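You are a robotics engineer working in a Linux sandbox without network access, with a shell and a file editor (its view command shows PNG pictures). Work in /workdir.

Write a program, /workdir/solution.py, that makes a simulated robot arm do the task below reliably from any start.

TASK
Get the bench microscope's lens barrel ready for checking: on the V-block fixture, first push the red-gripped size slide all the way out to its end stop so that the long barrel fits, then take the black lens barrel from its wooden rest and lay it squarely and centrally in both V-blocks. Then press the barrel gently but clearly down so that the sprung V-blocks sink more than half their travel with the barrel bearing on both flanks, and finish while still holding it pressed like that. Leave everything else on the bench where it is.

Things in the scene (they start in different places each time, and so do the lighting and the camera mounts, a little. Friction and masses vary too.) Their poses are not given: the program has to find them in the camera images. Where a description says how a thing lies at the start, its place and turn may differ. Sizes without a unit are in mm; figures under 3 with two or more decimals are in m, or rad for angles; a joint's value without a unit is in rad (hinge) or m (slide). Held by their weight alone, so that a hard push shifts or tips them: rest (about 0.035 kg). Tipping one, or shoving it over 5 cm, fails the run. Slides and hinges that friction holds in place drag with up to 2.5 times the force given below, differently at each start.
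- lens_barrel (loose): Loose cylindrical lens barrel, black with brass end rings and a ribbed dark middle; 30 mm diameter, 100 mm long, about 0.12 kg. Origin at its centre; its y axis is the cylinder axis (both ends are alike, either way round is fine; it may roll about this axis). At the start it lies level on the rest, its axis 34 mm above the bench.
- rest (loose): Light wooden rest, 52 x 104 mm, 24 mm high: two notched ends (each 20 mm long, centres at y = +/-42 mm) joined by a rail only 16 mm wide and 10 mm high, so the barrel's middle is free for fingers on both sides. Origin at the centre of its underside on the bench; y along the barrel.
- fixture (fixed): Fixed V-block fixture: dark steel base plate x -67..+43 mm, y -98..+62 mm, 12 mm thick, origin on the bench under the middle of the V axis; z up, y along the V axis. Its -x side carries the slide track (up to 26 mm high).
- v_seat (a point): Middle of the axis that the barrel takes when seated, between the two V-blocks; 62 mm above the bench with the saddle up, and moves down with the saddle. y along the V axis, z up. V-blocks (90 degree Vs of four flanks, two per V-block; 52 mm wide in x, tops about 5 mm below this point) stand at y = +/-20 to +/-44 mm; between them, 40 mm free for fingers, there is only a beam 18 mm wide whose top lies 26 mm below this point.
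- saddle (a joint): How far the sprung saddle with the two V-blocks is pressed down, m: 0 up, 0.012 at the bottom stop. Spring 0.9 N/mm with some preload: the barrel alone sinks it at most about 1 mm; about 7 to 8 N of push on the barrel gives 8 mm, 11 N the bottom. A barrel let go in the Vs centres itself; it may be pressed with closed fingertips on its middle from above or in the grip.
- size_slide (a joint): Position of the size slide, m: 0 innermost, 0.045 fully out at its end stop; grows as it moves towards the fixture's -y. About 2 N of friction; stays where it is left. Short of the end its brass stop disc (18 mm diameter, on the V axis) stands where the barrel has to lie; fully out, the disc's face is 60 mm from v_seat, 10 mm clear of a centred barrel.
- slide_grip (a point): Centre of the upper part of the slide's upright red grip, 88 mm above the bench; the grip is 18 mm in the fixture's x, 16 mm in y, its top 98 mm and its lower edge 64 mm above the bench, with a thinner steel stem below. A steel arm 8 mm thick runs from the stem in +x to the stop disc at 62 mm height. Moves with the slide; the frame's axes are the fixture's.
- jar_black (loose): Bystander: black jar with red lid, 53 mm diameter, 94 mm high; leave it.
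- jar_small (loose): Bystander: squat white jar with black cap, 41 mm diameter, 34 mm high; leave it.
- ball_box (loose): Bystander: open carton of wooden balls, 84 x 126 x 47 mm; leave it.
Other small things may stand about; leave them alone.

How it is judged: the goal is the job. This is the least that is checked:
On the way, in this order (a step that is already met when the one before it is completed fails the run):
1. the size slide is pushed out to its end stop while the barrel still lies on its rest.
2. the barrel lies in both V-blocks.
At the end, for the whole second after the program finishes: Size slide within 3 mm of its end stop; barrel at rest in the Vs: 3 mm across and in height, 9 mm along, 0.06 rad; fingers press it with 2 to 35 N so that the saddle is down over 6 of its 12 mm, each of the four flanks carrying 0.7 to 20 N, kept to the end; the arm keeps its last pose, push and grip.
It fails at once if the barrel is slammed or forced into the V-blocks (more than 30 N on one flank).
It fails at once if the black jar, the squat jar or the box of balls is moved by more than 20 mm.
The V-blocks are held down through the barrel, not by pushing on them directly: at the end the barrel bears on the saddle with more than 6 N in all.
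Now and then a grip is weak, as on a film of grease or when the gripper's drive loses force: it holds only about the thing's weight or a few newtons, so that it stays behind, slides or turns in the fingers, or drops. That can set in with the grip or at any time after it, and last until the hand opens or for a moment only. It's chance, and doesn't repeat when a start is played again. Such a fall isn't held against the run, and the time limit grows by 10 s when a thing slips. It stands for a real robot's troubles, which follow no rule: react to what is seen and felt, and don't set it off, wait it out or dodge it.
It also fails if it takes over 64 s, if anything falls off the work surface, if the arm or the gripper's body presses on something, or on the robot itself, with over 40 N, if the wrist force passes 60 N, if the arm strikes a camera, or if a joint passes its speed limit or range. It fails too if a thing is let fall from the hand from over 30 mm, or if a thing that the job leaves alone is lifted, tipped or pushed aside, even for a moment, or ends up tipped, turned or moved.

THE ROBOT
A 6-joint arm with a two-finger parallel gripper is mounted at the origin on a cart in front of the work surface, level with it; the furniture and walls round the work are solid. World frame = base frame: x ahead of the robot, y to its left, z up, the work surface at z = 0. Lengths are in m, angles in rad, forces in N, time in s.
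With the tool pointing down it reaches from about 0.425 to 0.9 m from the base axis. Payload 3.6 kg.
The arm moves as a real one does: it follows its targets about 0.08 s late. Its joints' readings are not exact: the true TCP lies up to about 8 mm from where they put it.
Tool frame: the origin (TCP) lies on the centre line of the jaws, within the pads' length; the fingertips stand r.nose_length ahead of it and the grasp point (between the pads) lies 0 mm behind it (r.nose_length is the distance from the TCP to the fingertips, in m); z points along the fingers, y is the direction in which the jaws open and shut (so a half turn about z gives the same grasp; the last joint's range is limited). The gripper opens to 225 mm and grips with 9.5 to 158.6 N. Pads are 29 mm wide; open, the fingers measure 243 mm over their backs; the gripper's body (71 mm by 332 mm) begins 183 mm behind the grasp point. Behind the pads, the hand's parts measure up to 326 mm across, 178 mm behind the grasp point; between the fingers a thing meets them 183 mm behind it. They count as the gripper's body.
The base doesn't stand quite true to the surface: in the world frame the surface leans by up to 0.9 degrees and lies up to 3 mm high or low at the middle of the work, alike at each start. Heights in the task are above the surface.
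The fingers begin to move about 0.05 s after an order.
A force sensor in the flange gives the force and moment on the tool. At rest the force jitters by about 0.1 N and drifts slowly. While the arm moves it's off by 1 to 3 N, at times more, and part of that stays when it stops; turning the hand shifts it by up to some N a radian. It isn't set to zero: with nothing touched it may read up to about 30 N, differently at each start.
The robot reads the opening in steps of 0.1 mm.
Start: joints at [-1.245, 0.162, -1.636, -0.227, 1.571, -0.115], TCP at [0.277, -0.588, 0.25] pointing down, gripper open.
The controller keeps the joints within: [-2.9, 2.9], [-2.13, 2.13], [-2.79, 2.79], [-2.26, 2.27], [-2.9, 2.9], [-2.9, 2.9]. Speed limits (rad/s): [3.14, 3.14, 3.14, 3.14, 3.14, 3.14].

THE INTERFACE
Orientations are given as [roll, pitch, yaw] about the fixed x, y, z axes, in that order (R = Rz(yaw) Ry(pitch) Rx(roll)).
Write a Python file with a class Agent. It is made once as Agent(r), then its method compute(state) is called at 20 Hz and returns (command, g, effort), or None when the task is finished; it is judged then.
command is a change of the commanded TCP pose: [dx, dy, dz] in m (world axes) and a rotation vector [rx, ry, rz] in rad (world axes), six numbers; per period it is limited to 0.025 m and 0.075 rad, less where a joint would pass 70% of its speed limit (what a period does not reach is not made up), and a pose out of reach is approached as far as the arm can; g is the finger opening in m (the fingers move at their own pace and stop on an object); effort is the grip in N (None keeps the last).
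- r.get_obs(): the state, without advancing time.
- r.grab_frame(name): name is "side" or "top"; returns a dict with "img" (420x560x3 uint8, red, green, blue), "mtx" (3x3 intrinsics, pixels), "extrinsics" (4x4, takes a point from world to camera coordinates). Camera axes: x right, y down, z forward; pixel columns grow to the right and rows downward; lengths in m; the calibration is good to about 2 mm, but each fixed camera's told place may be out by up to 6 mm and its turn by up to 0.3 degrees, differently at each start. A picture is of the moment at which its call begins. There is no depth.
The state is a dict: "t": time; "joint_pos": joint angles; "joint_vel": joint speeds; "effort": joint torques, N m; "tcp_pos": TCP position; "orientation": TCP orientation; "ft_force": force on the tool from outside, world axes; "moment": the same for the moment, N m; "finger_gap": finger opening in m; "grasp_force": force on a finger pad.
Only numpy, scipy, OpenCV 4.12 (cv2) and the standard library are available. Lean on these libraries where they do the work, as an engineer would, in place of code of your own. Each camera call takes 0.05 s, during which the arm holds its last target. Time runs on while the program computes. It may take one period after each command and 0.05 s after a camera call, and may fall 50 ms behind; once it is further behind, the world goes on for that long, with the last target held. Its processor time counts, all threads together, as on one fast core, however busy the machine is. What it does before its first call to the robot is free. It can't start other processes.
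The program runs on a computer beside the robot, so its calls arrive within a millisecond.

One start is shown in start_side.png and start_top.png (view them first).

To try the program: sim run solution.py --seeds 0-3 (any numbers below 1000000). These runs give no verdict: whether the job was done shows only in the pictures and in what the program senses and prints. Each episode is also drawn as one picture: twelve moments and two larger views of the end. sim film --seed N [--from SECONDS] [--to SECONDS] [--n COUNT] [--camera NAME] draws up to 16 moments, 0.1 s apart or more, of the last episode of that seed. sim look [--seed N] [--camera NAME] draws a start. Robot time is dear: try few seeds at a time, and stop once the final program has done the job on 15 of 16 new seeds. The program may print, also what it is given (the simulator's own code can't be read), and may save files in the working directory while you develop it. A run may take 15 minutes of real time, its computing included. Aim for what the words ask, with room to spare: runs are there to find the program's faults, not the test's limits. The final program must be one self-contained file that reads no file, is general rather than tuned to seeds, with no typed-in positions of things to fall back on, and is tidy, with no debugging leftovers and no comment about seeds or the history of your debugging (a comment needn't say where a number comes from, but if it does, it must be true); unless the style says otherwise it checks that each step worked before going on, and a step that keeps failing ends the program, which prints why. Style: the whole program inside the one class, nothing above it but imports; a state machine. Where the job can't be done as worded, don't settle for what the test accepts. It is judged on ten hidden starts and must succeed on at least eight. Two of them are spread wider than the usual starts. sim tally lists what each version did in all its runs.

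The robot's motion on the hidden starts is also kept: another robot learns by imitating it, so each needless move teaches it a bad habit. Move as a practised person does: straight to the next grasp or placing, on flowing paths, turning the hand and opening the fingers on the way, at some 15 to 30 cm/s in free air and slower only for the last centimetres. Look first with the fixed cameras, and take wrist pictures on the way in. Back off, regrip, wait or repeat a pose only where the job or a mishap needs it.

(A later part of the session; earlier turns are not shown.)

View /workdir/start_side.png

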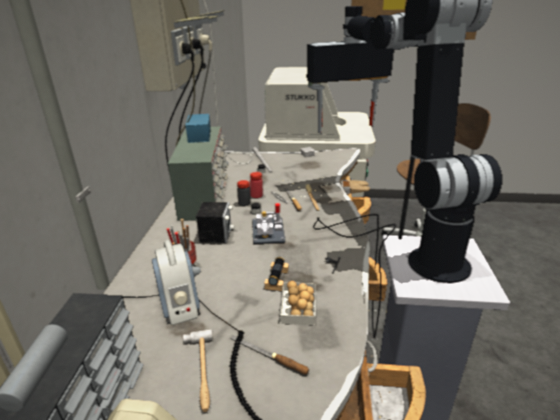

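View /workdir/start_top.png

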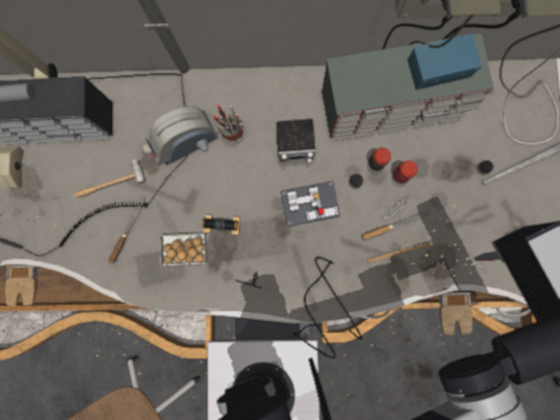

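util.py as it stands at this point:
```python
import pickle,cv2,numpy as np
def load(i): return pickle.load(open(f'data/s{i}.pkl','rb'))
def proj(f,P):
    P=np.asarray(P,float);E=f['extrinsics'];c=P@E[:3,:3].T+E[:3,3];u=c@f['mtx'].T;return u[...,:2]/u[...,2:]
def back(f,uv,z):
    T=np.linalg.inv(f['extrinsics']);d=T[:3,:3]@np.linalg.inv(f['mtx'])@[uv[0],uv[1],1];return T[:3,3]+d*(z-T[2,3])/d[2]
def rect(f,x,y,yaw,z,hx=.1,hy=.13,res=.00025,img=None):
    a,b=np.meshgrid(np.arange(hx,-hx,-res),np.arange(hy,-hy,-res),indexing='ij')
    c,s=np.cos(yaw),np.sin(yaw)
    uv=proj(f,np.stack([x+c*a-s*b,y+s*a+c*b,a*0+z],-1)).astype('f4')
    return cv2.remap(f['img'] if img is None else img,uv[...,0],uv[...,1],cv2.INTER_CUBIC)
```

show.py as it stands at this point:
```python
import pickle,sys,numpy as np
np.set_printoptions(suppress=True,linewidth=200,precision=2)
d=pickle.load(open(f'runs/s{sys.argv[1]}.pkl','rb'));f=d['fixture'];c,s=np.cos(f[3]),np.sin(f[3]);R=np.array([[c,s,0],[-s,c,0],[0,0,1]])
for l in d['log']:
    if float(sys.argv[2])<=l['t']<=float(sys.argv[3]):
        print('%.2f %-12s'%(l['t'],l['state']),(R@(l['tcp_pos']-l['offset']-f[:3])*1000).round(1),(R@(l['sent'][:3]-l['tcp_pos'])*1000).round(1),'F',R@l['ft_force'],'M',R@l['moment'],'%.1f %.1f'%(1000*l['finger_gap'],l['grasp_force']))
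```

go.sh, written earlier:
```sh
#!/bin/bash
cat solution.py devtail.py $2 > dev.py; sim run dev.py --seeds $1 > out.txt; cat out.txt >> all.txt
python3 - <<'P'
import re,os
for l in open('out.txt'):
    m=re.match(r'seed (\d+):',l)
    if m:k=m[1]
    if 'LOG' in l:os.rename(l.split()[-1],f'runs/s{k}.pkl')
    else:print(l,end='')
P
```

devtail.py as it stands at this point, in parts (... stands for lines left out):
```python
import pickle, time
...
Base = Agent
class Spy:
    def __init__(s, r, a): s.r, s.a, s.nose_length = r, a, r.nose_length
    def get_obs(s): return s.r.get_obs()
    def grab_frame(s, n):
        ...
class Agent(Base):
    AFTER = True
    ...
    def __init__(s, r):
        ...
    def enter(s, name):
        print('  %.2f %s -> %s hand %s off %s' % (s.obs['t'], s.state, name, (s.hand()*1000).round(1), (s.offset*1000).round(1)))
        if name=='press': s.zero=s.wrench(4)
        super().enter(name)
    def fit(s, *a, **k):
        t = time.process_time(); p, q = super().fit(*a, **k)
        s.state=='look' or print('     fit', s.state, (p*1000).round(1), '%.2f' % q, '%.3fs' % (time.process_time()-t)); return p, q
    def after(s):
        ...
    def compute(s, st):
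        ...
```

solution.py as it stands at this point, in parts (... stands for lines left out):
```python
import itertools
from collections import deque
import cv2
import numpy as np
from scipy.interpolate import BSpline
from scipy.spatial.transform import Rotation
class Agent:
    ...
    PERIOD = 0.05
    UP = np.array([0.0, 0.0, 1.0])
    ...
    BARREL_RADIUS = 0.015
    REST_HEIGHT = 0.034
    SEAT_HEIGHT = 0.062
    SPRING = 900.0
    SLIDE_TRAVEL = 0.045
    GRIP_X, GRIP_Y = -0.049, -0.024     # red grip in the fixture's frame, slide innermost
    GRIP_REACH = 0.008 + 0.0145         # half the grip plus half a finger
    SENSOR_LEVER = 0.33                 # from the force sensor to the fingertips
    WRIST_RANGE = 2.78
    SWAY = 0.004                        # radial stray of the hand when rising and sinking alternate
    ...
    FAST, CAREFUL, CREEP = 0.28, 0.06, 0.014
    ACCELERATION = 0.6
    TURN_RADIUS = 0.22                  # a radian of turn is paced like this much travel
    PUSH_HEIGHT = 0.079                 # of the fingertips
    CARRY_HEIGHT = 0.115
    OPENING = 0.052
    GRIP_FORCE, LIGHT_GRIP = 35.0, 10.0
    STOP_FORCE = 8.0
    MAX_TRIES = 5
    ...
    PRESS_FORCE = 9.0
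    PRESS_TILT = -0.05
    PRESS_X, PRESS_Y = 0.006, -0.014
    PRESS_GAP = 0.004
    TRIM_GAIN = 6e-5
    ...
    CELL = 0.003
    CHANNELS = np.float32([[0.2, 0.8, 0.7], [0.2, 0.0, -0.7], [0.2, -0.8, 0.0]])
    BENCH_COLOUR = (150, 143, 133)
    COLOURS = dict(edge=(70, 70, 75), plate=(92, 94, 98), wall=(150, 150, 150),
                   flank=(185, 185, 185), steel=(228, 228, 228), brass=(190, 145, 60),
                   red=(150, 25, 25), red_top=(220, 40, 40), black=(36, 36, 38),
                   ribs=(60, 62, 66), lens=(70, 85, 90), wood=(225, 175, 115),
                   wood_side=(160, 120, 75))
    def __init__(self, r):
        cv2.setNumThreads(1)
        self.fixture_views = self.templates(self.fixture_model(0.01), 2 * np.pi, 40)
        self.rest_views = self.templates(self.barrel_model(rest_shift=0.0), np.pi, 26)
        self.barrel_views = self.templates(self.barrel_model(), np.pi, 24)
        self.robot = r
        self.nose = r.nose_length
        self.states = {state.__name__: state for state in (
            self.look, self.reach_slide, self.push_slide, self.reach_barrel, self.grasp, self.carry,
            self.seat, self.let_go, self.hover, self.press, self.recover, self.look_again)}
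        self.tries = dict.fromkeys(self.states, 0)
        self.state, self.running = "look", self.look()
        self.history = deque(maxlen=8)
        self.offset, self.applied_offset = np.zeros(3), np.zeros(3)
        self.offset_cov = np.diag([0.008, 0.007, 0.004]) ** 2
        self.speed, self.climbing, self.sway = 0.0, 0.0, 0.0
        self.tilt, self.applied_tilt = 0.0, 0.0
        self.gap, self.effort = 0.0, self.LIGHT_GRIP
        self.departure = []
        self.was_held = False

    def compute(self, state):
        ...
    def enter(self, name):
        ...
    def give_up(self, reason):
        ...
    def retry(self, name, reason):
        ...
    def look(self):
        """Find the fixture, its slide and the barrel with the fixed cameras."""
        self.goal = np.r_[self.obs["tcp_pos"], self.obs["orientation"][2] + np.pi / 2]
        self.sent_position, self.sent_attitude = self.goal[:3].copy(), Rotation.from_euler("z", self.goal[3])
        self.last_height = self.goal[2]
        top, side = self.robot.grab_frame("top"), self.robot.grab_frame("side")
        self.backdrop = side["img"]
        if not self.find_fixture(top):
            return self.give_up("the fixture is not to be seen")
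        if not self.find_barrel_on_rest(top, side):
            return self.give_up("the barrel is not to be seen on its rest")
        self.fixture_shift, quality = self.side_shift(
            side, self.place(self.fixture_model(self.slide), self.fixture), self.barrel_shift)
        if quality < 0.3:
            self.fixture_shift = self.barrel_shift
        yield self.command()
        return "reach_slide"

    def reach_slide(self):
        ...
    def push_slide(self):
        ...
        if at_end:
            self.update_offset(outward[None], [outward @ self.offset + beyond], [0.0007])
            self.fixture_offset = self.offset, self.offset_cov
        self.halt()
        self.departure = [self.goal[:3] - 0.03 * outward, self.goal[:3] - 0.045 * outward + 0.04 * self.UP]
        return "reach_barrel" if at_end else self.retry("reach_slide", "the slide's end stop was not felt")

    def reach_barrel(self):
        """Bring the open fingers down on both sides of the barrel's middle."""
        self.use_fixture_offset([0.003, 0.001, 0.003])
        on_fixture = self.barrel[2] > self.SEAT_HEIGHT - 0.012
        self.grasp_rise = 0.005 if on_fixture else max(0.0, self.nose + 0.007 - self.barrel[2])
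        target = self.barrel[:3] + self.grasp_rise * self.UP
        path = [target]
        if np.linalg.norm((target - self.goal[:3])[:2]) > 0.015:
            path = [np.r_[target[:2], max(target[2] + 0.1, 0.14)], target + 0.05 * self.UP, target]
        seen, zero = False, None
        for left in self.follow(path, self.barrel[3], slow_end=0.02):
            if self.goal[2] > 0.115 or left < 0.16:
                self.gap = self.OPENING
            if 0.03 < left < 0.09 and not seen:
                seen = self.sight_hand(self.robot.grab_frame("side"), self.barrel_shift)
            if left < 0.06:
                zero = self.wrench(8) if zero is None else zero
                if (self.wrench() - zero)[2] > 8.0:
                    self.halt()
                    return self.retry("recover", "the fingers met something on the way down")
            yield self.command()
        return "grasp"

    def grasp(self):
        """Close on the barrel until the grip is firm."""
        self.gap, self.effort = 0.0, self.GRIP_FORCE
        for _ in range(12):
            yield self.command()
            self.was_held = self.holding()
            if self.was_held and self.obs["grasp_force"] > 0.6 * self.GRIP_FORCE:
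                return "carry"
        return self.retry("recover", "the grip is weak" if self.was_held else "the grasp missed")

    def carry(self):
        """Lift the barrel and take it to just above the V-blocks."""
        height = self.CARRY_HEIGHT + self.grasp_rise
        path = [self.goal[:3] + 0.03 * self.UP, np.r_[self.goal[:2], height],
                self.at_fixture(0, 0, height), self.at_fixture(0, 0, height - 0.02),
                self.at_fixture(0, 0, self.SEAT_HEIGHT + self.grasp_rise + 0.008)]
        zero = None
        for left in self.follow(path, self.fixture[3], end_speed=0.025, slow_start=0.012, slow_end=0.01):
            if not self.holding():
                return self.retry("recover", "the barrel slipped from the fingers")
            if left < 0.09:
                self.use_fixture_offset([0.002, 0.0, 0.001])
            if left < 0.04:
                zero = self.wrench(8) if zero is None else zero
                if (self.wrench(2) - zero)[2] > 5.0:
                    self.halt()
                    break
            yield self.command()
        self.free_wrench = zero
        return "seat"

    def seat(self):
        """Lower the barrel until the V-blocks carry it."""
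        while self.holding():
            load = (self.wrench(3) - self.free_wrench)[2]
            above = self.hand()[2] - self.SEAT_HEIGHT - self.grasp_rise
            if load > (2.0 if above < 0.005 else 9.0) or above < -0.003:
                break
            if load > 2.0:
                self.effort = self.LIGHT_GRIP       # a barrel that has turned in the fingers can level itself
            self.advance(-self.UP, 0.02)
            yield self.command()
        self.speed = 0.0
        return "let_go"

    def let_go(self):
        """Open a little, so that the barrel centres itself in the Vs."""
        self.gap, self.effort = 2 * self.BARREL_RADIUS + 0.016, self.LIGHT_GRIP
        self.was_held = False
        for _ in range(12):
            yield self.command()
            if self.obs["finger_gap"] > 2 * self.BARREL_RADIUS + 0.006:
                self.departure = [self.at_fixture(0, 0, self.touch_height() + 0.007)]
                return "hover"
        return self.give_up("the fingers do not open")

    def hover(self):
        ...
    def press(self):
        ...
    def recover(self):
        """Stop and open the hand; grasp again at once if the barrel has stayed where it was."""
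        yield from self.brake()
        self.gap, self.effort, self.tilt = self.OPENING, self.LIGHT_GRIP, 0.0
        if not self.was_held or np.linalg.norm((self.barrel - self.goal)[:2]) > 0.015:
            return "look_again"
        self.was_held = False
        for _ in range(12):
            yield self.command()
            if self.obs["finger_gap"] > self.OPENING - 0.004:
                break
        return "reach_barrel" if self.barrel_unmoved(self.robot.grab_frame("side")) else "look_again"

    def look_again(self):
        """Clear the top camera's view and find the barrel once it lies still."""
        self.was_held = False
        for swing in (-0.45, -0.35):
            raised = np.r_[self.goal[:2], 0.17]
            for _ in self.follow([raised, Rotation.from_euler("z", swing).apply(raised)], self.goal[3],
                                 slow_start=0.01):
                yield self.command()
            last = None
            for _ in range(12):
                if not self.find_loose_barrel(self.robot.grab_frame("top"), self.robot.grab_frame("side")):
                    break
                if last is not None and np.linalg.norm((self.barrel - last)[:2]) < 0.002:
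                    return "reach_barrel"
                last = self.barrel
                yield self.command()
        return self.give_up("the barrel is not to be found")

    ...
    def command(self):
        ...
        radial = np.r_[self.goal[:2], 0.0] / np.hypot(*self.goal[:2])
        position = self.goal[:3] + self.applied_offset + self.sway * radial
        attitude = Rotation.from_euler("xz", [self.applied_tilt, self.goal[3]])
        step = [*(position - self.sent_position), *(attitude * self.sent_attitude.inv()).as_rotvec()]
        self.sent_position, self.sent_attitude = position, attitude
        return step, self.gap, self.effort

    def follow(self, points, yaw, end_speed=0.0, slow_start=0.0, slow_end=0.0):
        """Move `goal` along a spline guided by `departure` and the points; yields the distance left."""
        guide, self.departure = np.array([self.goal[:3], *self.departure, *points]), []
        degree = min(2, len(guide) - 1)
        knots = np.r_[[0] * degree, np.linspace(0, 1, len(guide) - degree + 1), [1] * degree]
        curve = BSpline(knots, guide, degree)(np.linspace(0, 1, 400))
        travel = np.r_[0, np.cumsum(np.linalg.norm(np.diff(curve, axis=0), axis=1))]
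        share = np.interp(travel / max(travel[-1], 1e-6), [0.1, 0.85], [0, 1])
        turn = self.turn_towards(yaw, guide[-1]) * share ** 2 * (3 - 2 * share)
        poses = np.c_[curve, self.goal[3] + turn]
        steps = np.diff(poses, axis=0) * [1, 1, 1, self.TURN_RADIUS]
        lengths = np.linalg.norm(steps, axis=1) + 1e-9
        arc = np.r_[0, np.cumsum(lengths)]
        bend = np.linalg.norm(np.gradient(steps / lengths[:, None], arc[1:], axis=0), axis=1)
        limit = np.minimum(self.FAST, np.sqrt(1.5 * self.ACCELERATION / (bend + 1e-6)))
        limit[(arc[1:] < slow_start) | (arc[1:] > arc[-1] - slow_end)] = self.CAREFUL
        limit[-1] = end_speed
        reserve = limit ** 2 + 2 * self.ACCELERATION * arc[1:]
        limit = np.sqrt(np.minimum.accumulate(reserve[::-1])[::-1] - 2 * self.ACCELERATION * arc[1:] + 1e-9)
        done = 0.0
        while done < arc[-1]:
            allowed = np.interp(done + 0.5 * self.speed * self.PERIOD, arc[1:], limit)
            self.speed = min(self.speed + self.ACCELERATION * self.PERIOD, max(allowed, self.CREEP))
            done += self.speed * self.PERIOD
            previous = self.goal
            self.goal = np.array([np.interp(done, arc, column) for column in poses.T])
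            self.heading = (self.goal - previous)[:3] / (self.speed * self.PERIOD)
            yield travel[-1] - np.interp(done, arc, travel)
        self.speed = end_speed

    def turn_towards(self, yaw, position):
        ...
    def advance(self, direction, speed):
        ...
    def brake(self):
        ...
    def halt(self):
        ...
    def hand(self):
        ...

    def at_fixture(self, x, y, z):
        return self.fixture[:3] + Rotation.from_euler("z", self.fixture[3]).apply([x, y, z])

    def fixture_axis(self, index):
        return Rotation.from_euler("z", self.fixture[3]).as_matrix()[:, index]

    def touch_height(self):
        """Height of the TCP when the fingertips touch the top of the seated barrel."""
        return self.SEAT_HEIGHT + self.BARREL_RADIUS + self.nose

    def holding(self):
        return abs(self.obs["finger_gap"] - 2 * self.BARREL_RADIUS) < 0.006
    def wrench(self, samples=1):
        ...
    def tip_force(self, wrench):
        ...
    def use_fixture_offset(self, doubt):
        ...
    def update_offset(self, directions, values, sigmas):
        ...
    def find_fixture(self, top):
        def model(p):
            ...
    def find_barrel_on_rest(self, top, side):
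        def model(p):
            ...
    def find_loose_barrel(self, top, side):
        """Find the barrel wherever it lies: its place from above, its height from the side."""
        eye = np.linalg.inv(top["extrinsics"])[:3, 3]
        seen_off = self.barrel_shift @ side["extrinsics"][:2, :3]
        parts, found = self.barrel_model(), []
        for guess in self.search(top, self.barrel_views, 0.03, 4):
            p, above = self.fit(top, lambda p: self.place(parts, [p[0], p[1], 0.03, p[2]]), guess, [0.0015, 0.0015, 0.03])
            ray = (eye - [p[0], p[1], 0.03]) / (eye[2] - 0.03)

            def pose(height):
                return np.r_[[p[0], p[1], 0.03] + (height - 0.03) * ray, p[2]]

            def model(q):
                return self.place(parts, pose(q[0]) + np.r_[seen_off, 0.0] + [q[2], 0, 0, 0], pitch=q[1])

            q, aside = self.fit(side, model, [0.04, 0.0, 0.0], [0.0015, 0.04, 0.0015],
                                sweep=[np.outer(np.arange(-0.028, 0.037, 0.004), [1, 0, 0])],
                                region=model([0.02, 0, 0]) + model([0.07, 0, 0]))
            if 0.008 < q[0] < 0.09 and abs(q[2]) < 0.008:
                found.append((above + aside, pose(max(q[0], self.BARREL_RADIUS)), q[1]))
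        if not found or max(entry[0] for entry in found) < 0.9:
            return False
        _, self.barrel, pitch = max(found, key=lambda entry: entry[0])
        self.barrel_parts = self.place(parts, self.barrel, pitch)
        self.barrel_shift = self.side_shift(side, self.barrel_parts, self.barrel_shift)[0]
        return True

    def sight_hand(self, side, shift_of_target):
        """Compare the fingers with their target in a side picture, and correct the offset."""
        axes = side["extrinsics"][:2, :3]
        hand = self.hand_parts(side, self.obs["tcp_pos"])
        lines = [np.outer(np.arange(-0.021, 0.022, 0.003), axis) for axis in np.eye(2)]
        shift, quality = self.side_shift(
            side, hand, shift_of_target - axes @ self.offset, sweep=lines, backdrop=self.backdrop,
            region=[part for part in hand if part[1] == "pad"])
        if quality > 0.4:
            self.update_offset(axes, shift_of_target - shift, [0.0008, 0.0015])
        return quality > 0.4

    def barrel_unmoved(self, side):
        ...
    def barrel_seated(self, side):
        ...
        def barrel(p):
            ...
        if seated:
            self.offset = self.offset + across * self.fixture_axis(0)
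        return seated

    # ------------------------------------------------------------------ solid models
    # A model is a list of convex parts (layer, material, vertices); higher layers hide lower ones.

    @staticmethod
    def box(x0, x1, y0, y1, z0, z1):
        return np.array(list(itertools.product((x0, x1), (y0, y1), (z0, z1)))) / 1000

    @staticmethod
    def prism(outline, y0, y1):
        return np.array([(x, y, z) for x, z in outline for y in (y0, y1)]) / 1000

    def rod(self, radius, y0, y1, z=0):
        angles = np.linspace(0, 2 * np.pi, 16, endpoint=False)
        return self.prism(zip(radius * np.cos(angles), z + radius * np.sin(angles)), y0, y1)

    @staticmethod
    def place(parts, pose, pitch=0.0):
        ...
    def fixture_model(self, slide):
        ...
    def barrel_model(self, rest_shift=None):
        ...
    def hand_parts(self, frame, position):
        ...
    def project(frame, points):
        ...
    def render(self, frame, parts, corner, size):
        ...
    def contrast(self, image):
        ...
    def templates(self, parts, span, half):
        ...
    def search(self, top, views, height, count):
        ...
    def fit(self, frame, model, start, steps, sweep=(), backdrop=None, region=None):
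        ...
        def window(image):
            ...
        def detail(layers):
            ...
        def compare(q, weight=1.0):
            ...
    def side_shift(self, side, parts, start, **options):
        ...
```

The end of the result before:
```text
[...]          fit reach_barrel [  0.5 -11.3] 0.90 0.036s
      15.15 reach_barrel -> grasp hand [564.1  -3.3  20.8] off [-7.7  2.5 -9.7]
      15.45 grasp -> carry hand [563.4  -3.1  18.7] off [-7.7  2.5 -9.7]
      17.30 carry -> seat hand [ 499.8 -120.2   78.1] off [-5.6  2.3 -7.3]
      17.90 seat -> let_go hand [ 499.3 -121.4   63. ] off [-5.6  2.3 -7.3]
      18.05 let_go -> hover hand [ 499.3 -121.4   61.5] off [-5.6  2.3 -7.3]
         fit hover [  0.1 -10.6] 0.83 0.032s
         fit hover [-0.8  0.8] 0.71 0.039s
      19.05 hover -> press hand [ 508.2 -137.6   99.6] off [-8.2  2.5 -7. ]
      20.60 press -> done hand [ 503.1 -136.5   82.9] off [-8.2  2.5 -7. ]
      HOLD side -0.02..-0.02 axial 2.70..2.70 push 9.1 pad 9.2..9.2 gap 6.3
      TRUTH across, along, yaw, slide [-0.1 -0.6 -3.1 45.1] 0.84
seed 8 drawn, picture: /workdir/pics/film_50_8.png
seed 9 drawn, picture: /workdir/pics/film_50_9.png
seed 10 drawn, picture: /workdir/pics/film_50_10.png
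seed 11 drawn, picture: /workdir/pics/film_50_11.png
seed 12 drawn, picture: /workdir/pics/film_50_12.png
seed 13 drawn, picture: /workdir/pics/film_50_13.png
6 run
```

```bash
cd /workdir; python3 - <<'E'
from util import *
T=[]
for k in (8,10,12):
  d=pickle.load(open(f'runs/s{k}.pkl','rb'));B=d['barrel'];row=[]
  P=[(n,f) for st,n,o,f in d['pics'] if st=='look_again'][2:4]
  for n,f in P:
     x,y=proj(f,B[:3]).astype(int);row.append(cv2.resize(f['img'][y-45:y+45,x-45:x+45],None,fx=6,fy=6,interpolation=cv2.INTER_CUBIC))
  T.append(np.vstack(row))
cv2.imwrite('z1.png',np.hstack(T)[...,::-1])
E
python3 show.py 12 14.8 15.6; python3 show.py 10 14.75 15.4
```

View /workdir/z1.png

```text
14.83 reach_barrel [ 80.2 171.9 108.1] [ -4.9  -1.5 -25.8] F [1.23 9.86 4.7 ] M [-0.3  -0.01  0.3 ] 52.0 0.0
14.88 reach_barrel [ 80.6 172.3 101. ] [ -5.3  -1.8 -29.2] F [-3.39  6.34  5.19] M [-1.12  0.84  0.26] 52.0 1.8
14.93 reach_barrel [ 80.4 172.3  92. ] [ -5.1  -1.8 -30. ] F [-2.17  6.33  2.66] M [-1.01  0.77  0.26] 52.0 1.6
14.98 reach_barrel [ 80.4 172.2  82.1] [ -5.   -1.7 -28.3] F [-5.28  2.74  4.47] M [-1.71  1.37  0.22] 52.0 3.4
15.03 reach_barrel [ 80.2 172.1  72.1] [ -4.7  -1.6 -24.9] F [-4.74  1.81  3.67] M [-1.88  1.54  0.2 ] 52.0 4.0
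15.08 reach_barrel [ 80.  172.1  63. ] [ -4.5  -1.5 -21. ] F [-4.99  2.83  3.31] M [-1.64  1.35  0.18] 52.0 3.5
15.13 reach_barrel [ 79.8 172.   55.4] [ -4.3  -1.4 -17. ] F [-6.14  3.97  4.18] M [-1.79  1.45  0.22] 52.0 3.9
15.18 reach_barrel [ 79.8 171.9  49.3] [ -4.3  -1.4 -14. ] F [-9.51  1.    7.08] M [-2.32  1.94  0.13] 51.9 5.6
15.23 look_again   [ 79.9 171.9  45. ] [3.5 2.  1.5] F [-14.18  -4.47  15.6 ] M [-3.7   3.28  0.04] 51.9 9.8
15.28 look_again   [ 80.  171.9  42.3] [3.2 1.8 7.2] F [-18.24 -10.72  14.28] M [-4.73  3.91 -0.03] 51.6 10.9
15.33 look_again   [ 80.2 171.8  42.8] [2.7 1.6 9.7] F [-16.3  -10.19 -10.83] M [-5.77  5.08 -0.12] 50.5 12.8
15.38 look_again   [ 79.5 171.6  43.1] [ 3.3  1.4 12.4] F [-16.6   -7.25  -5.92] M [-4.85  4.85  0.03] 50.9 12.1
15.43 look_again   [ 78.8 171.3  43.7] [ 4.1  1.  16.2] F [ -8.94   1.   -16.09] M [-2.93  2.88  0.18] 51.5 6.1
15.48 look_again   [ 78.5 171.2  46. ] [ 4.5 -0.2 19.9] F [ -8.26   2.72 -13.26] M [-2.36  2.63  0.22] 51.8 5.2
15.53 look_again   [ 78.7 171.2  49.8] [ 4.8 -2.3 23.2] F [ -6.76   2.6  -11.84] M [-2.    2.14  0.21] 51.9 4.2
15.58 look_again   [ 78.8 171.3  55.3] [ 5.5 -5.7 26.1] F [ -4.97   6.4  -10.37] M [-1.49  1.79  0.28] 51.9 3.2
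14.75 reach_barrel [ 92.2 116.8  71.4] [ -6.   -0.9 -24.6] F [-0.97  8.97  4.34] M [-0.27  0.26 -0.3 ] 52.0 0.0
14.80 reach_barrel [ 91.9 116.7  62.3] [ -5.7  -0.8 -20.5] F [-0.82  8.39  1.39] M [-0.28  0.28 -0.31] 52.0 0.0
14.85 reach_barrel [ 91.7 116.7  54.7] [ -5.5  -0.8 -16.6] F [-0.1   8.99  2.9 ] M [-0.27  0.28 -0.29] 52.0 0.0
14.90 reach_barrel [ 91.6 116.7  48.7] [ -5.4  -0.8 -13.5] F [0.18 9.58 3.2 ] M [-0.29  0.28 -0.3 ] 52.0 0.0
14.95 reach_barrel [ 91.7 116.7  44.3] [ -5.4  -0.8 -12.1] F [0.1  9.44 4.89] M [-0.28  0.21 -0.32] 52.0 0.0
15.00 reach_barrel [ 91.3 116.7  40.6] [ -5.1  -0.8 -11.4] F [0.44 8.51 5.13] M [-0.27  0.23 -0.3 ] 52.0 0.0
15.05 look_again   [ 91.5 116.7  37.9] [3.8 1.3 1.5] F [-16.02   5.06  48.16] M [-0.46  4.38 -0.1 ] 52.0 19.2
15.10 look_again   [ 93.5 117.5  37.5] [1.6 0.4 4.8] F [-21.37   3.44  51.06] M [-0.48  5.46 -0.03] 51.9 21.7
15.15 look_again   [ 94.7 117.8  38.4] [ 0.2 -0.2  7. ] F [1.92 9.13 7.91] M [-0.03  0.01 -0.28] 52.0 0.6
15.20 look_again   [ 94.5 117.8  39. ] [ 0.1 -0.4  9.3] F [1.23 9.41 4.73] M [-0.18  0.04 -0.29] 52.0 0.0
15.25 look_again   [ 93.6 117.6  40.6] [ 0.9 -0.8 12.3] F [-1.19  9.28  3.91] M [-0.25  0.21 -0.29] 52.0 0.0
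15.30 look_again   [ 93.  117.4  43.3] [ 1.4 -1.6 15.4] F [-1.05  8.33  2.64] M [-0.28  0.21 -0.29] 52.0 0.0
15.35 look_again   [ 92.6 117.3  47.5] [ 1.8 -3.2 18.6] F [-0.74  8.4   3.28] M [-0.27  0.19 -0.28] 52.0 0.0
15.40 look_again   [ 92.4 117.3  53.1] [ 2.1 -5.8 21.6] F [-0.24  8.91  3.63] M [-0.25  0.19 -0.28] 52.0 0.0
```

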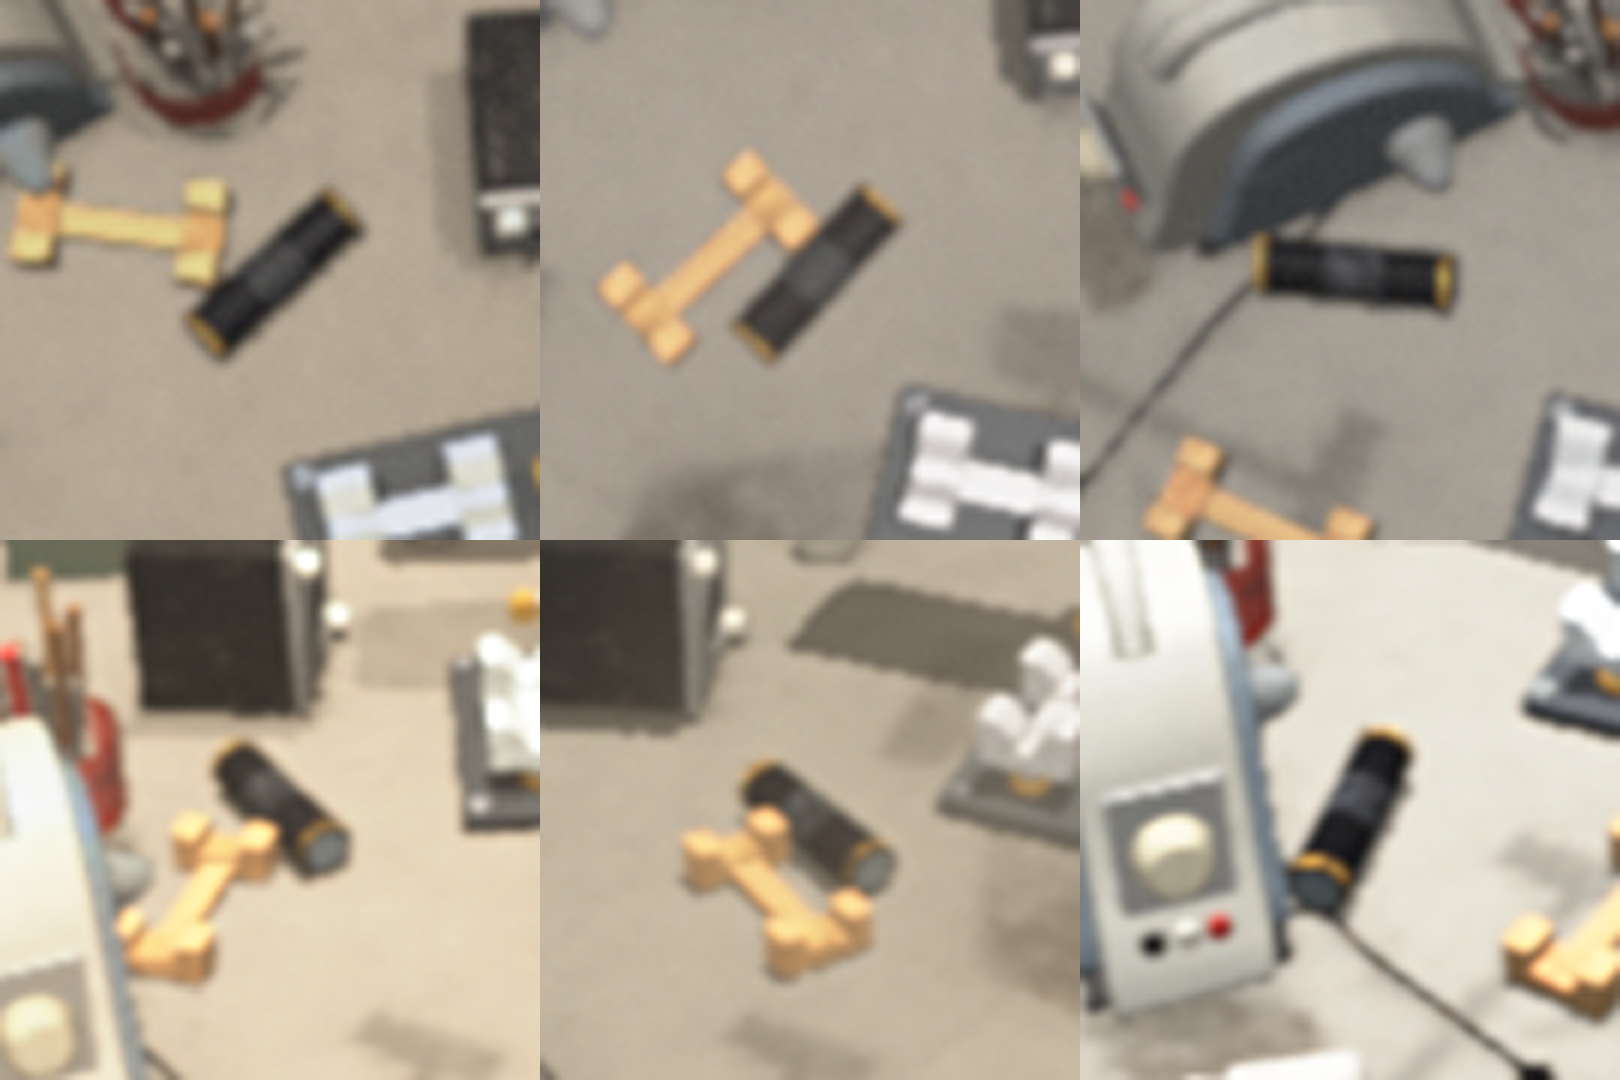

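```bash
cd /workdir; python3 - <<'E'
from util import *
d=load(3);t,s=d['top'][0],d['side'][0]
a=cv2.resize(t['img'][70:190,125:375],None,fx=6,fy=6,interpolation=cv2.INTER_CUBIC)
b=cv2.resize(s['img'][110:330,130:290],None,fx=5,fy=5,interpolation=cv2.INTER_CUBIC)
# vertical scales drawn through candidate high points seen from above
for (u,v),c in(((178,117),(0,255,0)),((190,113),(255,255,0)),((226,108),(255,0,255)),((335,135),(0,255,255)),((335,85),(0,128,255))):
    cv2.circle(a,((u-125)*6+3,(v-70)*6+3),4,c,-1)
    for z in np.arange(.1,.31,.02):
        w=(proj(s,back(t,(u,v),z))-[130,110]+.5)*5;cv2.circle(b,tuple(w.astype(int)),3,c,-1);cv2.putText(b,'%d'%round(z*100),tuple((w+[5,4]).astype(int)),0,.4,c,1)
    print(back(t,(u,v),.18))
cv2.imwrite('z1.png',np.vstack([a,np.pad(b,((0,0),(0,700),(0,0)))])[...,::-1])
E
```

View /workdir/z1.png

```text
[0.74135861 0.19410681 0.18      ]
[0.75197164 0.16180023 0.18      ]
[0.76452541 0.06463294 0.18      ]
[ 0.68650458 -0.22786191  0.18      ]
[ 0.82455796 -0.23112625  0.18      ]
```

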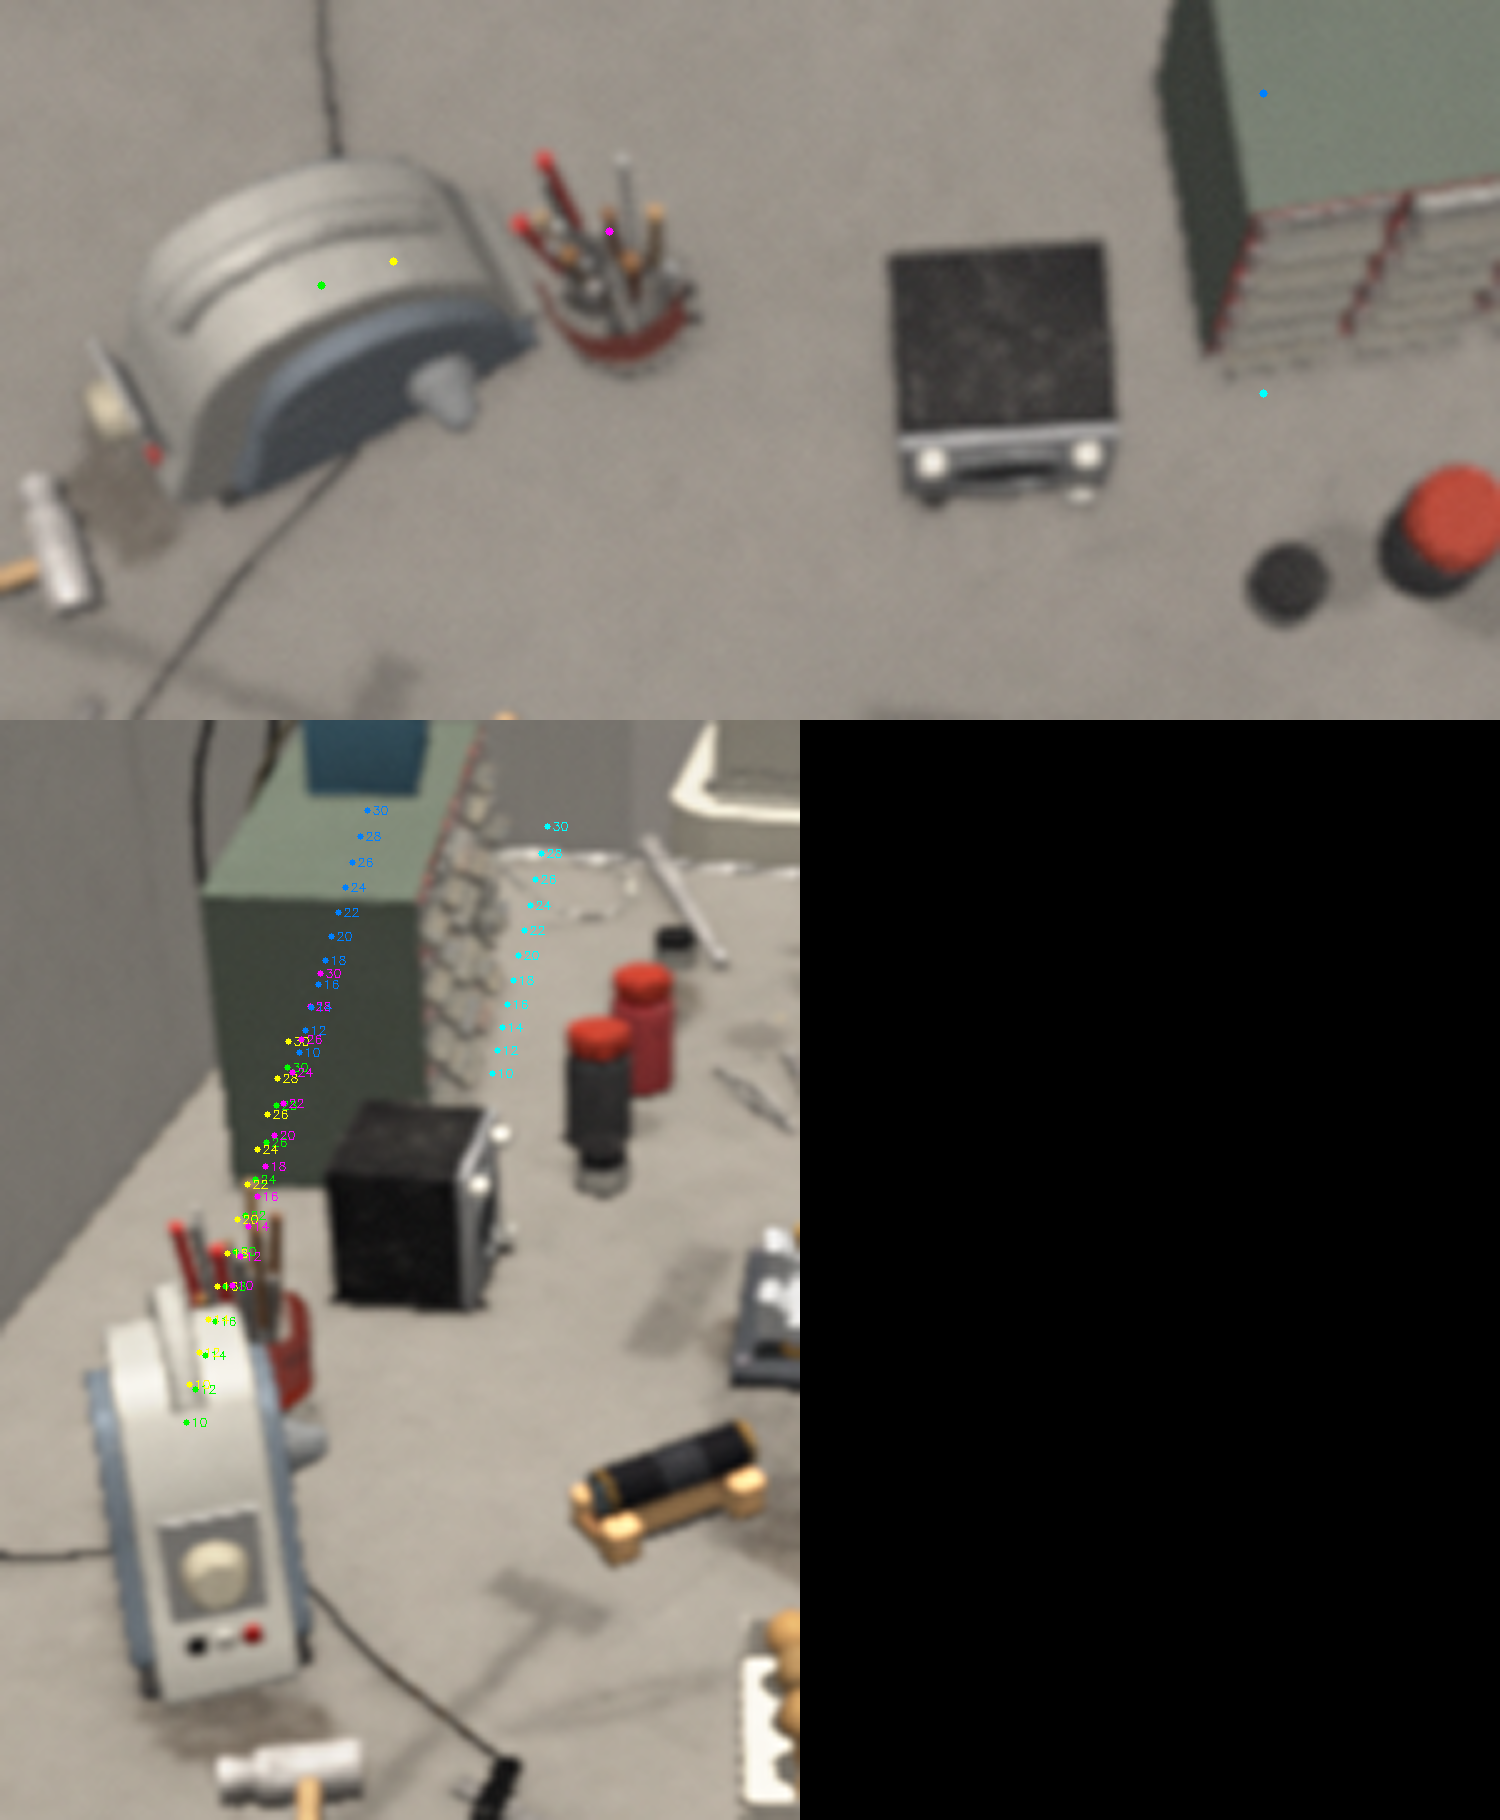

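```bash
cd /workdir; python3 - <<'E'
from util import *
d=load(3);t,s=d['top'][0],d['side'][0]
P=[f['mtx']@f['extrinsics'][:3] for f in(t,s)]
X=cv2.triangulatePoints(*P,np.array([[125+1255/6-.5],[70+215/6-.5]]),np.array([[130+420/5-.5],[110+178/5-.5]]));print(X[:3,0]/X[3])
E
python3 - <<'E'
s=open('/workdir/solution.py').read()
def rep(a,b):
    global s
    assert s.count(a)==1,(a,s.count(a))
    s=s.replace(a,b)
def between(a,b,new):
    global s
    i=s.index(a);j=s.index(b,i);s=s[:i]+new+s[j:]
rep("        self.was_held = False\n\n    def compute","        self.was_held, self.on_rest = False, True\n        self.hold_along, self.blocked_holds = 0.0, []\n\n    def compute")
between("    def reach_barrel(","    def grasp(",'''    def reach_barrel(self):
        """Bring the open fingers down on both sides of the barrel."""
        self.use_fixture_offset([0.003, 0.001, 0.003])
        self.hold_rise = 0.0 if self.on_rest else 0.003
        target = self.hold_point(self.barrel, self.hold_along) + self.hold_rise * self.UP
        path = [target]
        if np.linalg.norm((target - self.goal[:3])[:2]) > 0.015:
            path = [np.r_[target[:2], max(target[2] + 0.1, 0.14)], target + 0.05 * self.UP, target]
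        opening, slow_end, slow = (self.OPENING, 0.02, self.CAREFUL) if self.on_rest else (0.044, 0.05, 0.035)
        seen, zero = False, None
        for left in self.follow(path, self.barrel[3], slow_end=slow_end, slow=slow):
            if self.goal[2] > 0.115 or left < 0.16:
                self.gap = opening
            if 0.03 < left < 0.09 and not seen:
                seen = self.sight_hand(self.robot.grab_frame("side"), self.barrel_shift)
            if left < 0.07:
                zero = self.wrench(8) if zero is None else zero
                felt = self.wrench() - zero
                if felt[2] > 8.0 or np.linalg.norm(self.tip_force(felt)) > 5.0:
                    self.halt()
                    self.hold_rise = self.goal[2] - self.barrel[2]
                    if self.hold_rise < self.nose - 0.002:
                        return "grasp"
                    self.blocked_holds.append(target[:2])
                    return self.retry("recover", "the fingers met something on the way down")
            yield self.command()
        return "grasp"

''')
between('''        height = self.CARRY_HEIGHT + self.grasp_rise''',"        zero = None\n        for left in self.follow(path, self.fixture[3], end_speed=0.025",'''        self.seat_yaw = self.goal[3] + self.turn_towards(self.fixture[3], self.fixture)
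        along = self.hold_along * np.sign(np.cos(self.goal[3] - self.barrel[3]))
        seat = self.hold_point(np.r_[self.fixture[:2], self.SEAT_HEIGHT + self.hold_rise, self.seat_yaw], along)
        lift = self.CARRY_HEIGHT - self.SEAT_HEIGHT
        path = [self.goal[:3] + 0.03 * self.UP, np.r_[self.goal[:2], seat[2] + lift],
                seat + lift * self.UP, seat + (lift - 0.02) * self.UP, seat + 0.008 * self.UP]
''')
s=s.replace("self.seat_yaw","yaw").replace("self.grasp_rise","self.hold_rise")
rep("(2.0 if above < 0.005 else 9.0)","(2.0 if above < 0.005 else 6.0)")
rep("self.departure = [self.at_fixture(0, 0, self.touch_height() + 0.007)]","self.departure = [np.r_[self.goal[:2], self.touch_height() + 0.007]]")
rep("slow_start=0.0, slow_end=0.0):","slow_start=0.0, slow_end=0.0, slow=CAREFUL):")
rep("arc[-1] - slow_end)] = self.CAREFUL","arc[-1] - slow_end)] = slow")
rep("        if not self.was_held or np.linalg.norm((self.barrel - self.goal)[:2]) > 0.015:","        if not self.was_held or np.linalg.norm((self.hold_point(self.barrel, self.hold_along) - self.goal[:3])[:2]) > 0.015:")
between('        self.was_held = False\n        for swing in','        return self.give_up("the barrel is not to be found")','''        self.was_held, self.on_rest = False, False
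        for swing in (-0.45, -0.35):
            raised = np.r_[self.goal[:2], 0.17]
            aside = Rotation.from_euler("z", swing).apply(raised)
            for _ in self.follow([self.goal[:3] + 0.04 * self.UP, raised, aside], self.goal[3], slow_start=0.01):
                yield self.command()
            last = None
            for _ in range(12):
                top = self.robot.grab_frame("top")
                if not self.find_loose_barrel(top, self.robot.grab_frame("side")):
                    break
                if last is not None and np.linalg.norm((self.barrel - last)[:2]) < 0.0015:
                    self.hold_along = self.freest_hold(top)
                    return "reach_barrel"
                last = self.barrel
                yield self.command()
''')
rep('''    def touch_height(self):''','''    @staticmethod
    def hold_point(barrel, along):
        return barrel[:3] + along * np.array([-np.sin(barrel[3]), np.cos(barrel[3]), 0.0])

    def touch_height(self):''')
rep('''    def sight_hand(''','''    def freest_hold(self, top):
        """The place along the barrel beside which the picture is most like bare bench."""
        features = np.log(np.float32(top["img"]) + 10) @ self.CHANNELS * np.float32([0.5, 1, 1])
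        across, along = np.meshgrid(np.r_[-37:-19, 20:38] / 1000, np.arange(-18, 19) / 1000)
        turn = Rotation.from_euler("z", self.barrel[3]).as_matrix()

        def beside(hold):
            points = np.dstack([across, along + hold, 0 * along]) @ turn.T + self.barrel[:3]
            return cv2.remap(features, np.float32(self.project(top, points)), None, cv2.INTER_LINEAR).reshape(-1, 3)

        bench = np.median(np.vstack([beside(hold) for hold in np.arange(-0.1, 0.11, 0.02)]), axis=0)

        def cost(hold):
            clutter = np.maximum(np.linalg.norm(beside(hold) - bench, axis=1) - 0.08, 0).mean()
            point = self.hold_point(self.barrel, hold)[:2]
            tried = sum(np.linalg.norm(point - blocked) < 0.012 for blocked in self.blocked_holds)
            return clutter + 0.1 * abs(hold) + tried

        return min(np.arange(-0.03, 0.031, 0.003), key=cost)

    def sight_hand(''')
rep('''            ray = (eye''','''            if above < 0.45:
                continue
            ray = (eye''')
open('/workdir/solution.py','w').write(s)
t=open('/workdir/devtail.py').read().replace("s.state=='look' or","s.state in ('look','look_again') or").replace("        if name=='press'","        if name=='reach_barrel' and s.state=='look_again': print('  FOUND',(s.barrel*1000).round(1),s.hold_along)\n        if name=='press'")
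open('/workdir/devtail.py','w').write(t)
E
cd /workdir; cat > t7.py <<'E'
from util import *;import solution
class R: nose_length=.011
s=solution.Agent(R())
for k in range(8,14):
    d=pickle.load(open(f'runs/s{k}.pkl','rb'));s.barrel_shift=d['fixture_shift']
    P=[f for st,n,o,f in d['pics'] if st=='look_again'][-2:]
    print(k,s.find_loose_barrel(*P),s.barrel.round(3),round(s.freest_hold(P[0]),3))
E
python3 t7.py; sed -i 's/s.frac=\[.*\]\[int(s.fixture\[0\]\*1000)%6\]/s.frac={542:.45,476:.45,558:.02,511:.75,522:.9,499:.97}.get(int(s.fixture[0]*1000),[.6,.8,.93][int(s.fixture[0]*1000)%3])/' drop.py; ./go.sh 8-13 drop.py | grep -v "fit reach\|look ->\|slide ->"
```

```text
[ 0.74925604 -0.21883093  0.2391092 ]
8 True [0.669 0.042 0.015 0.732] -0.021
9 True [0.415 0.04  0.015 0.506] -0.0
10 True [0.589 0.054 0.015 0.809] 0.012
11 True [ 0.621  0.028  0.015 -0.424] -0.0
12 True [ 0.671  0.204  0.015 -0.074] -0.006
13 True [ 0.563 -0.003  0.015 -0.477] -0.0
seed 8: ran (26.13 s, 1.88 s of it while the program computed)
  peaks (forces smoothed over 0.04 s; joint_speed as a share of its limit): {'wrist_N': 14.47, 'joint_speed': 0.37}
  printed:
      8.06 reach_barrel -> grasp hand [644.1  83.4  36.3] off [-2.   5.8 -8.8]
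      8.36 grasp -> carry hand [643.9  83.3  34.8] off [-2.   5.8 -8.8]
      DROP at 0.45
    9.6 s: the barrel slipped from the fingers
      9.61 carry -> recover hand [574.8   7.2 114.2] off [-1.2  5.7 -6.1]
      9.76 recover -> look_again hand [551.7 -14.1 112.9] off [-1.2  5.7 -6.1]
      12.36 look_again -> reach_barrel hand [ 488.6 -257.5  170.4] off [-1.2  5.7 -6.1]
      FOUND [666.6  40.6  15.1 728.2] -0.021
      16.46 reach_barrel -> grasp hand [680.5  25.   19.7] off [-1.4  5.8 -9.1]
      16.66 grasp -> carry hand [680.5  24.8  18.5] off [-1.4  5.8 -9.1]
      18.61 carry -> seat hand [547.1 -48.2  79. ] off [-1.2  5.7 -6.1]
      18.91 seat -> let_go hand [546.5 -48.9  69.6] off [-1.2  5.7 -6.1]
      19.06 let_go -> hover hand [547.2 -49.1  68.5] off [-1.2  5.7 -6.1]
         fit hover [  0.1 -17.2] 0.87 0.028s
         fit hover [0.1 4. ] 0.69 0.036s
      19.96 hover -> press hand [555.1 -41.4  98.5] off [-2.5  5.7 -6.5]
      21.46 press -> done hand [551.4 -40.7  82.2] off [-2.5  5.7 -6.5]
      HOLD side 0.03..0.03 axial 3.17..3.17 push 9.1 pad 9.0..9.0 gap 5.5
      TRUTH across, along, yaw, slide [-0.5 -0.2  0.8 46.2] 0.86
seed 9: ran (17.66 s, 1.61 s of it while the program computed)
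  peaks (forces smoothed over 0.04 s; joint_speed as a share of its limit): {'wrist_N': 20.88, 'joint_speed': 0.24}
  printed:
      8.48 reach_barrel -> grasp hand [588.3 230.8  35.5] off [-12.    1.7  -9.3]
      8.78 grasp -> carry hand [588.  230.9  34.7] off [-12.    1.7  -9.3]
      DROP at 0.75
    10.6 s: the barrel slipped from the fingers
      10.63 carry -> recover hand [521.3 -27.8 113.7] off [-9.   1.6 -6. ]
      10.73 recover -> look_again hand [512.3 -45.2 111.2] off [-9.   1.6 -6. ]
    14.7 s: giving up: the barrel is not to be found
      14.73 look_again -> failed hand [ 319.3 -401.3  169.7] off [-9.   1.6 -6. ]
      HOLD side -0.28..-0.28 axial -0.33..-0.33 push -3.4 pad 0.0..0.0 gap 52.0
seed 10: ran (26.63 s, 1.83 s of it while the program computed)
  peaks (forces smoothed over 0.04 s; joint_speed as a share of its limit): {'wrist_N': 11.37, 'joint_speed': 0.33}
  printed:
      8.12 reach_barrel -> grasp hand [591.9 105.5  36.7] off [-3.8  0.8 -9.2]
      8.43 grasp -> carry hand [591.8 105.6  34.8] off [-3.8  0.8 -9.2]
      DROP at 0.45
    9.8 s: the barrel slipped from the fingers
      9.82 carry -> recover hand [515.7  13.1 112.5] off [-1.8  0.7 -6.1]
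      9.97 recover -> look_again hand [495.4 -13.  115.6] off [-1.8  0.7 -6.1]
      12.27 look_again -> reach_barrel hand [ 433.8 -231.5  170.5] off [-1.8  0.7 -6.1]
      FOUND [589.4  54.9  15.  804.9] 0.029999999999999985
      16.37 reach_barrel -> grasp hand [567.7  75.8  19.8] off [-3.9  0.8 -8.9]
      16.57 grasp -> carry hand [567.8  75.8  18.4] off [-3.9  0.8 -8.9]
      18.67 carry -> seat hand [483.5  -7.6  78.6] off [-1.8  0.7 -6.1]
      18.97 seat -> let_go hand [483.2  -8.1  69.6] off [-1.8  0.7 -6.1]
      19.12 let_go -> hover hand [483.9  -8.4  68.5] off [-1.8  0.7 -6.1]
         fit hover [-4.3 -3.6] 0.91 0.036s
         fit hover [-0.5  0.2] 0.72 0.108s
      20.20 hover -> press hand [483.2 -53.   99.5] off [-3.9  0.8 -7. ]
      21.75 press -> done hand [478.6 -52.7  83.1] off [-3.9  0.8 -7. ]
      HOLD side 0.02..0.02 axial -1.28..-1.28 push 8.9 pad 9.1..9.1 gap 5.9
      TRUTH across, along, yaw, slide [ 0.2 -0.4  6.5 45.6] 0.84
seed 11: ran (26.07 s, 1.68 s of it while the program computed)
  peaks (forces smoothed over 0.04 s; joint_speed as a share of its limit): {'wrist_N': 12.44, 'joint_speed': 0.34}
  printed:
      8.27 reach_barrel -> grasp hand [475.8 213.6  35.8] off [ 4.6  4.4 -9.2]
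      8.57 grasp -> carry hand [475.3 213.7  34.7] off [ 4.6  4.4 -9.2]
      DROP at 0.8
    10.7 s: the barrel slipped from the fingers
      10.67 carry -> recover hand [ 519.  -139.6  114. ] off [ 9.5  4.2 -7.2]
      10.77 recover -> look_again hand [ 517.2 -155.2  110.5] off [ 9.5  4.2 -7.2]
      13.22 look_again -> reach_barrel hand [ 399.7 -375.3  170.5] off [ 9.5  4.2 -7.2]
      FOUND [ 528.3 -154.3   60.6 -340.8] 0.029999999999999985
      16.79 reach_barrel -> grasp hand [ 538.3 -126.2   66.8] off [ 7.5  4.3 -7.9]
      16.99 grasp -> carry hand [ 538.3 -126.2   65.5] off [ 7.5  4.3 -7.9]
      18.19 carry -> seat hand [ 531.9 -140.5   81.4] off [ 9.5  4.2 -7.2]
      18.54 seat -> let_go hand [ 531.6 -140.9   71.5] off [ 9.5  4.2 -7.2]
      18.69 let_go -> hover hand [ 532.3 -141.1   70.4] off [ 9.5  4.2 -7.2]
         fit hover [-11.9 -10.8] 0.88 0.039s
         fit hover [-0.6 -0.4] 0.73 0.036s
      19.79 hover -> press hand [ 529.7 -187.1  100.7] off [ 5.9  4.5 -6.2]
      21.39 press -> done hand [ 524.2 -185.2   81.7] off [ 5.9  4.5 -6.2]
      HOLD side 0.02..0.02 axial 1.03..1.03 push 9.0 pad 9.6..9.6 gap 5.8
      TRUTH across, along, yaw, slide [-0.5 -0.1  0.2 45.1] 0.83
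seed 12: ran (26.67 s, 1.82 s of it while the program computed)
  peaks (forces smoothed over 0.04 s; joint_speed as a share of its limit): {'wrist_N': 11.37, 'joint_speed': 0.31}
  printed:
      8.61 reach_barrel -> grasp hand [530.  251.1  36.3] off [-6.1 -1.1 -8. ]
      8.91 grasp -> carry hand [529.7 251.1  34.7] off [-6.1 -1.1 -8. ]
      DROP at 0.02
    9.8 s: the barrel slipped from the fingers
      9.81 carry -> recover hand [539.  214.7 112.7] off [-6.1 -1.1 -8. ]
      10.01 recover -> look_again hand [548.8 161.1 118.8] off [-6.1 -1.1 -8. ]
      12.47 look_again -> reach_barrel hand [557.1 -99.1 170.5] off [-6.1 -1.1 -8. ]
      FOUND [ 671.2  202.9   15.  -102.8] -0.003000000000000006
      16.23 reach_barrel -> grasp hand [670.7 200.1  19.4] off [ -6.4  -0.9 -11.5]
      16.43 grasp -> carry hand [670.7 199.8  18.4] off [ -6.4  -0.9 -11.5]
      18.43 carry -> seat hand [557.6  52.5  79. ] off [-3.7 -1.2 -7. ]
      19.07 seat -> let_go hand [557.3  51.9  62. ] off [-3.7 -1.2 -7. ]
      19.23 let_go -> hover hand [557.4  51.8  60.5] off [-3.7 -1.2 -7. ]
         fit hover [-6.1 -9.9] 0.79 0.039s
         fit hover [-1.   2.1] 0.68 0.044s
      20.23 hover -> press hand [565.2  40.5  98.9] off [-5.7 -0.9 -7.8]
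      21.82 press -> done hand [561.3  39.6  83. ] off [-5.7 -0.9 -7.8]
      HOLD side 0.03..0.03 axial -0.41..-0.41 push 8.7 pad 9.2..9.2 gap 6.0
      TRUTH across, along, yaw, slide [-0.2 -0.1 -1.4 46.3] 0.85
seed 13: ran (17.37 s, 1.42 s of it while the program computed)
  peaks (forces smoothed over 0.04 s; joint_speed as a share of its limit): {'wrist_N': 17.18, 'joint_speed': 0.37}
  printed:
      8.17 reach_barrel -> grasp hand [466.4 142.8  37. ] off [-8.6  2.3 -7.1]
      8.47 grasp -> carry hand [466.  142.6  34.8] off [-8.6  2.3 -7.1]
      DROP at 0.97
    10.6 s: the barrel slipped from the fingers
      10.57 carry -> recover hand [ 501.3 -121.4  102.6] off [-5.6  2.3 -7.3]
      10.62 recover -> look_again hand [ 502.6 -122.1   97.8] off [-5.6  2.3 -7.3]
    14.5 s: giving up: the barrel is not to be found
      14.48 look_again -> failed hand [ 260.4 -439.9  169.6] off [-5.6  2.3 -7.3]
      HOLD side -0.12..-0.12 axial 0.12..0.12 push 3.2 pad 0.0..0.0 gap 52.0
seed 8 drawn, picture: /workdir/pics/film_56_8.png
seed 9 drawn, picture: /workdir/pics/film_56_9.png
seed 10 drawn, picture: /workdir/pics/film_56_10.png
seed 11 drawn, picture: /workdir/pics/film_56_11.png
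seed 12 drawn, picture: /workdir/pics/film_56_12.png
seed 13 drawn, picture: /workdir/pics/film_56_13.png
6 run
```

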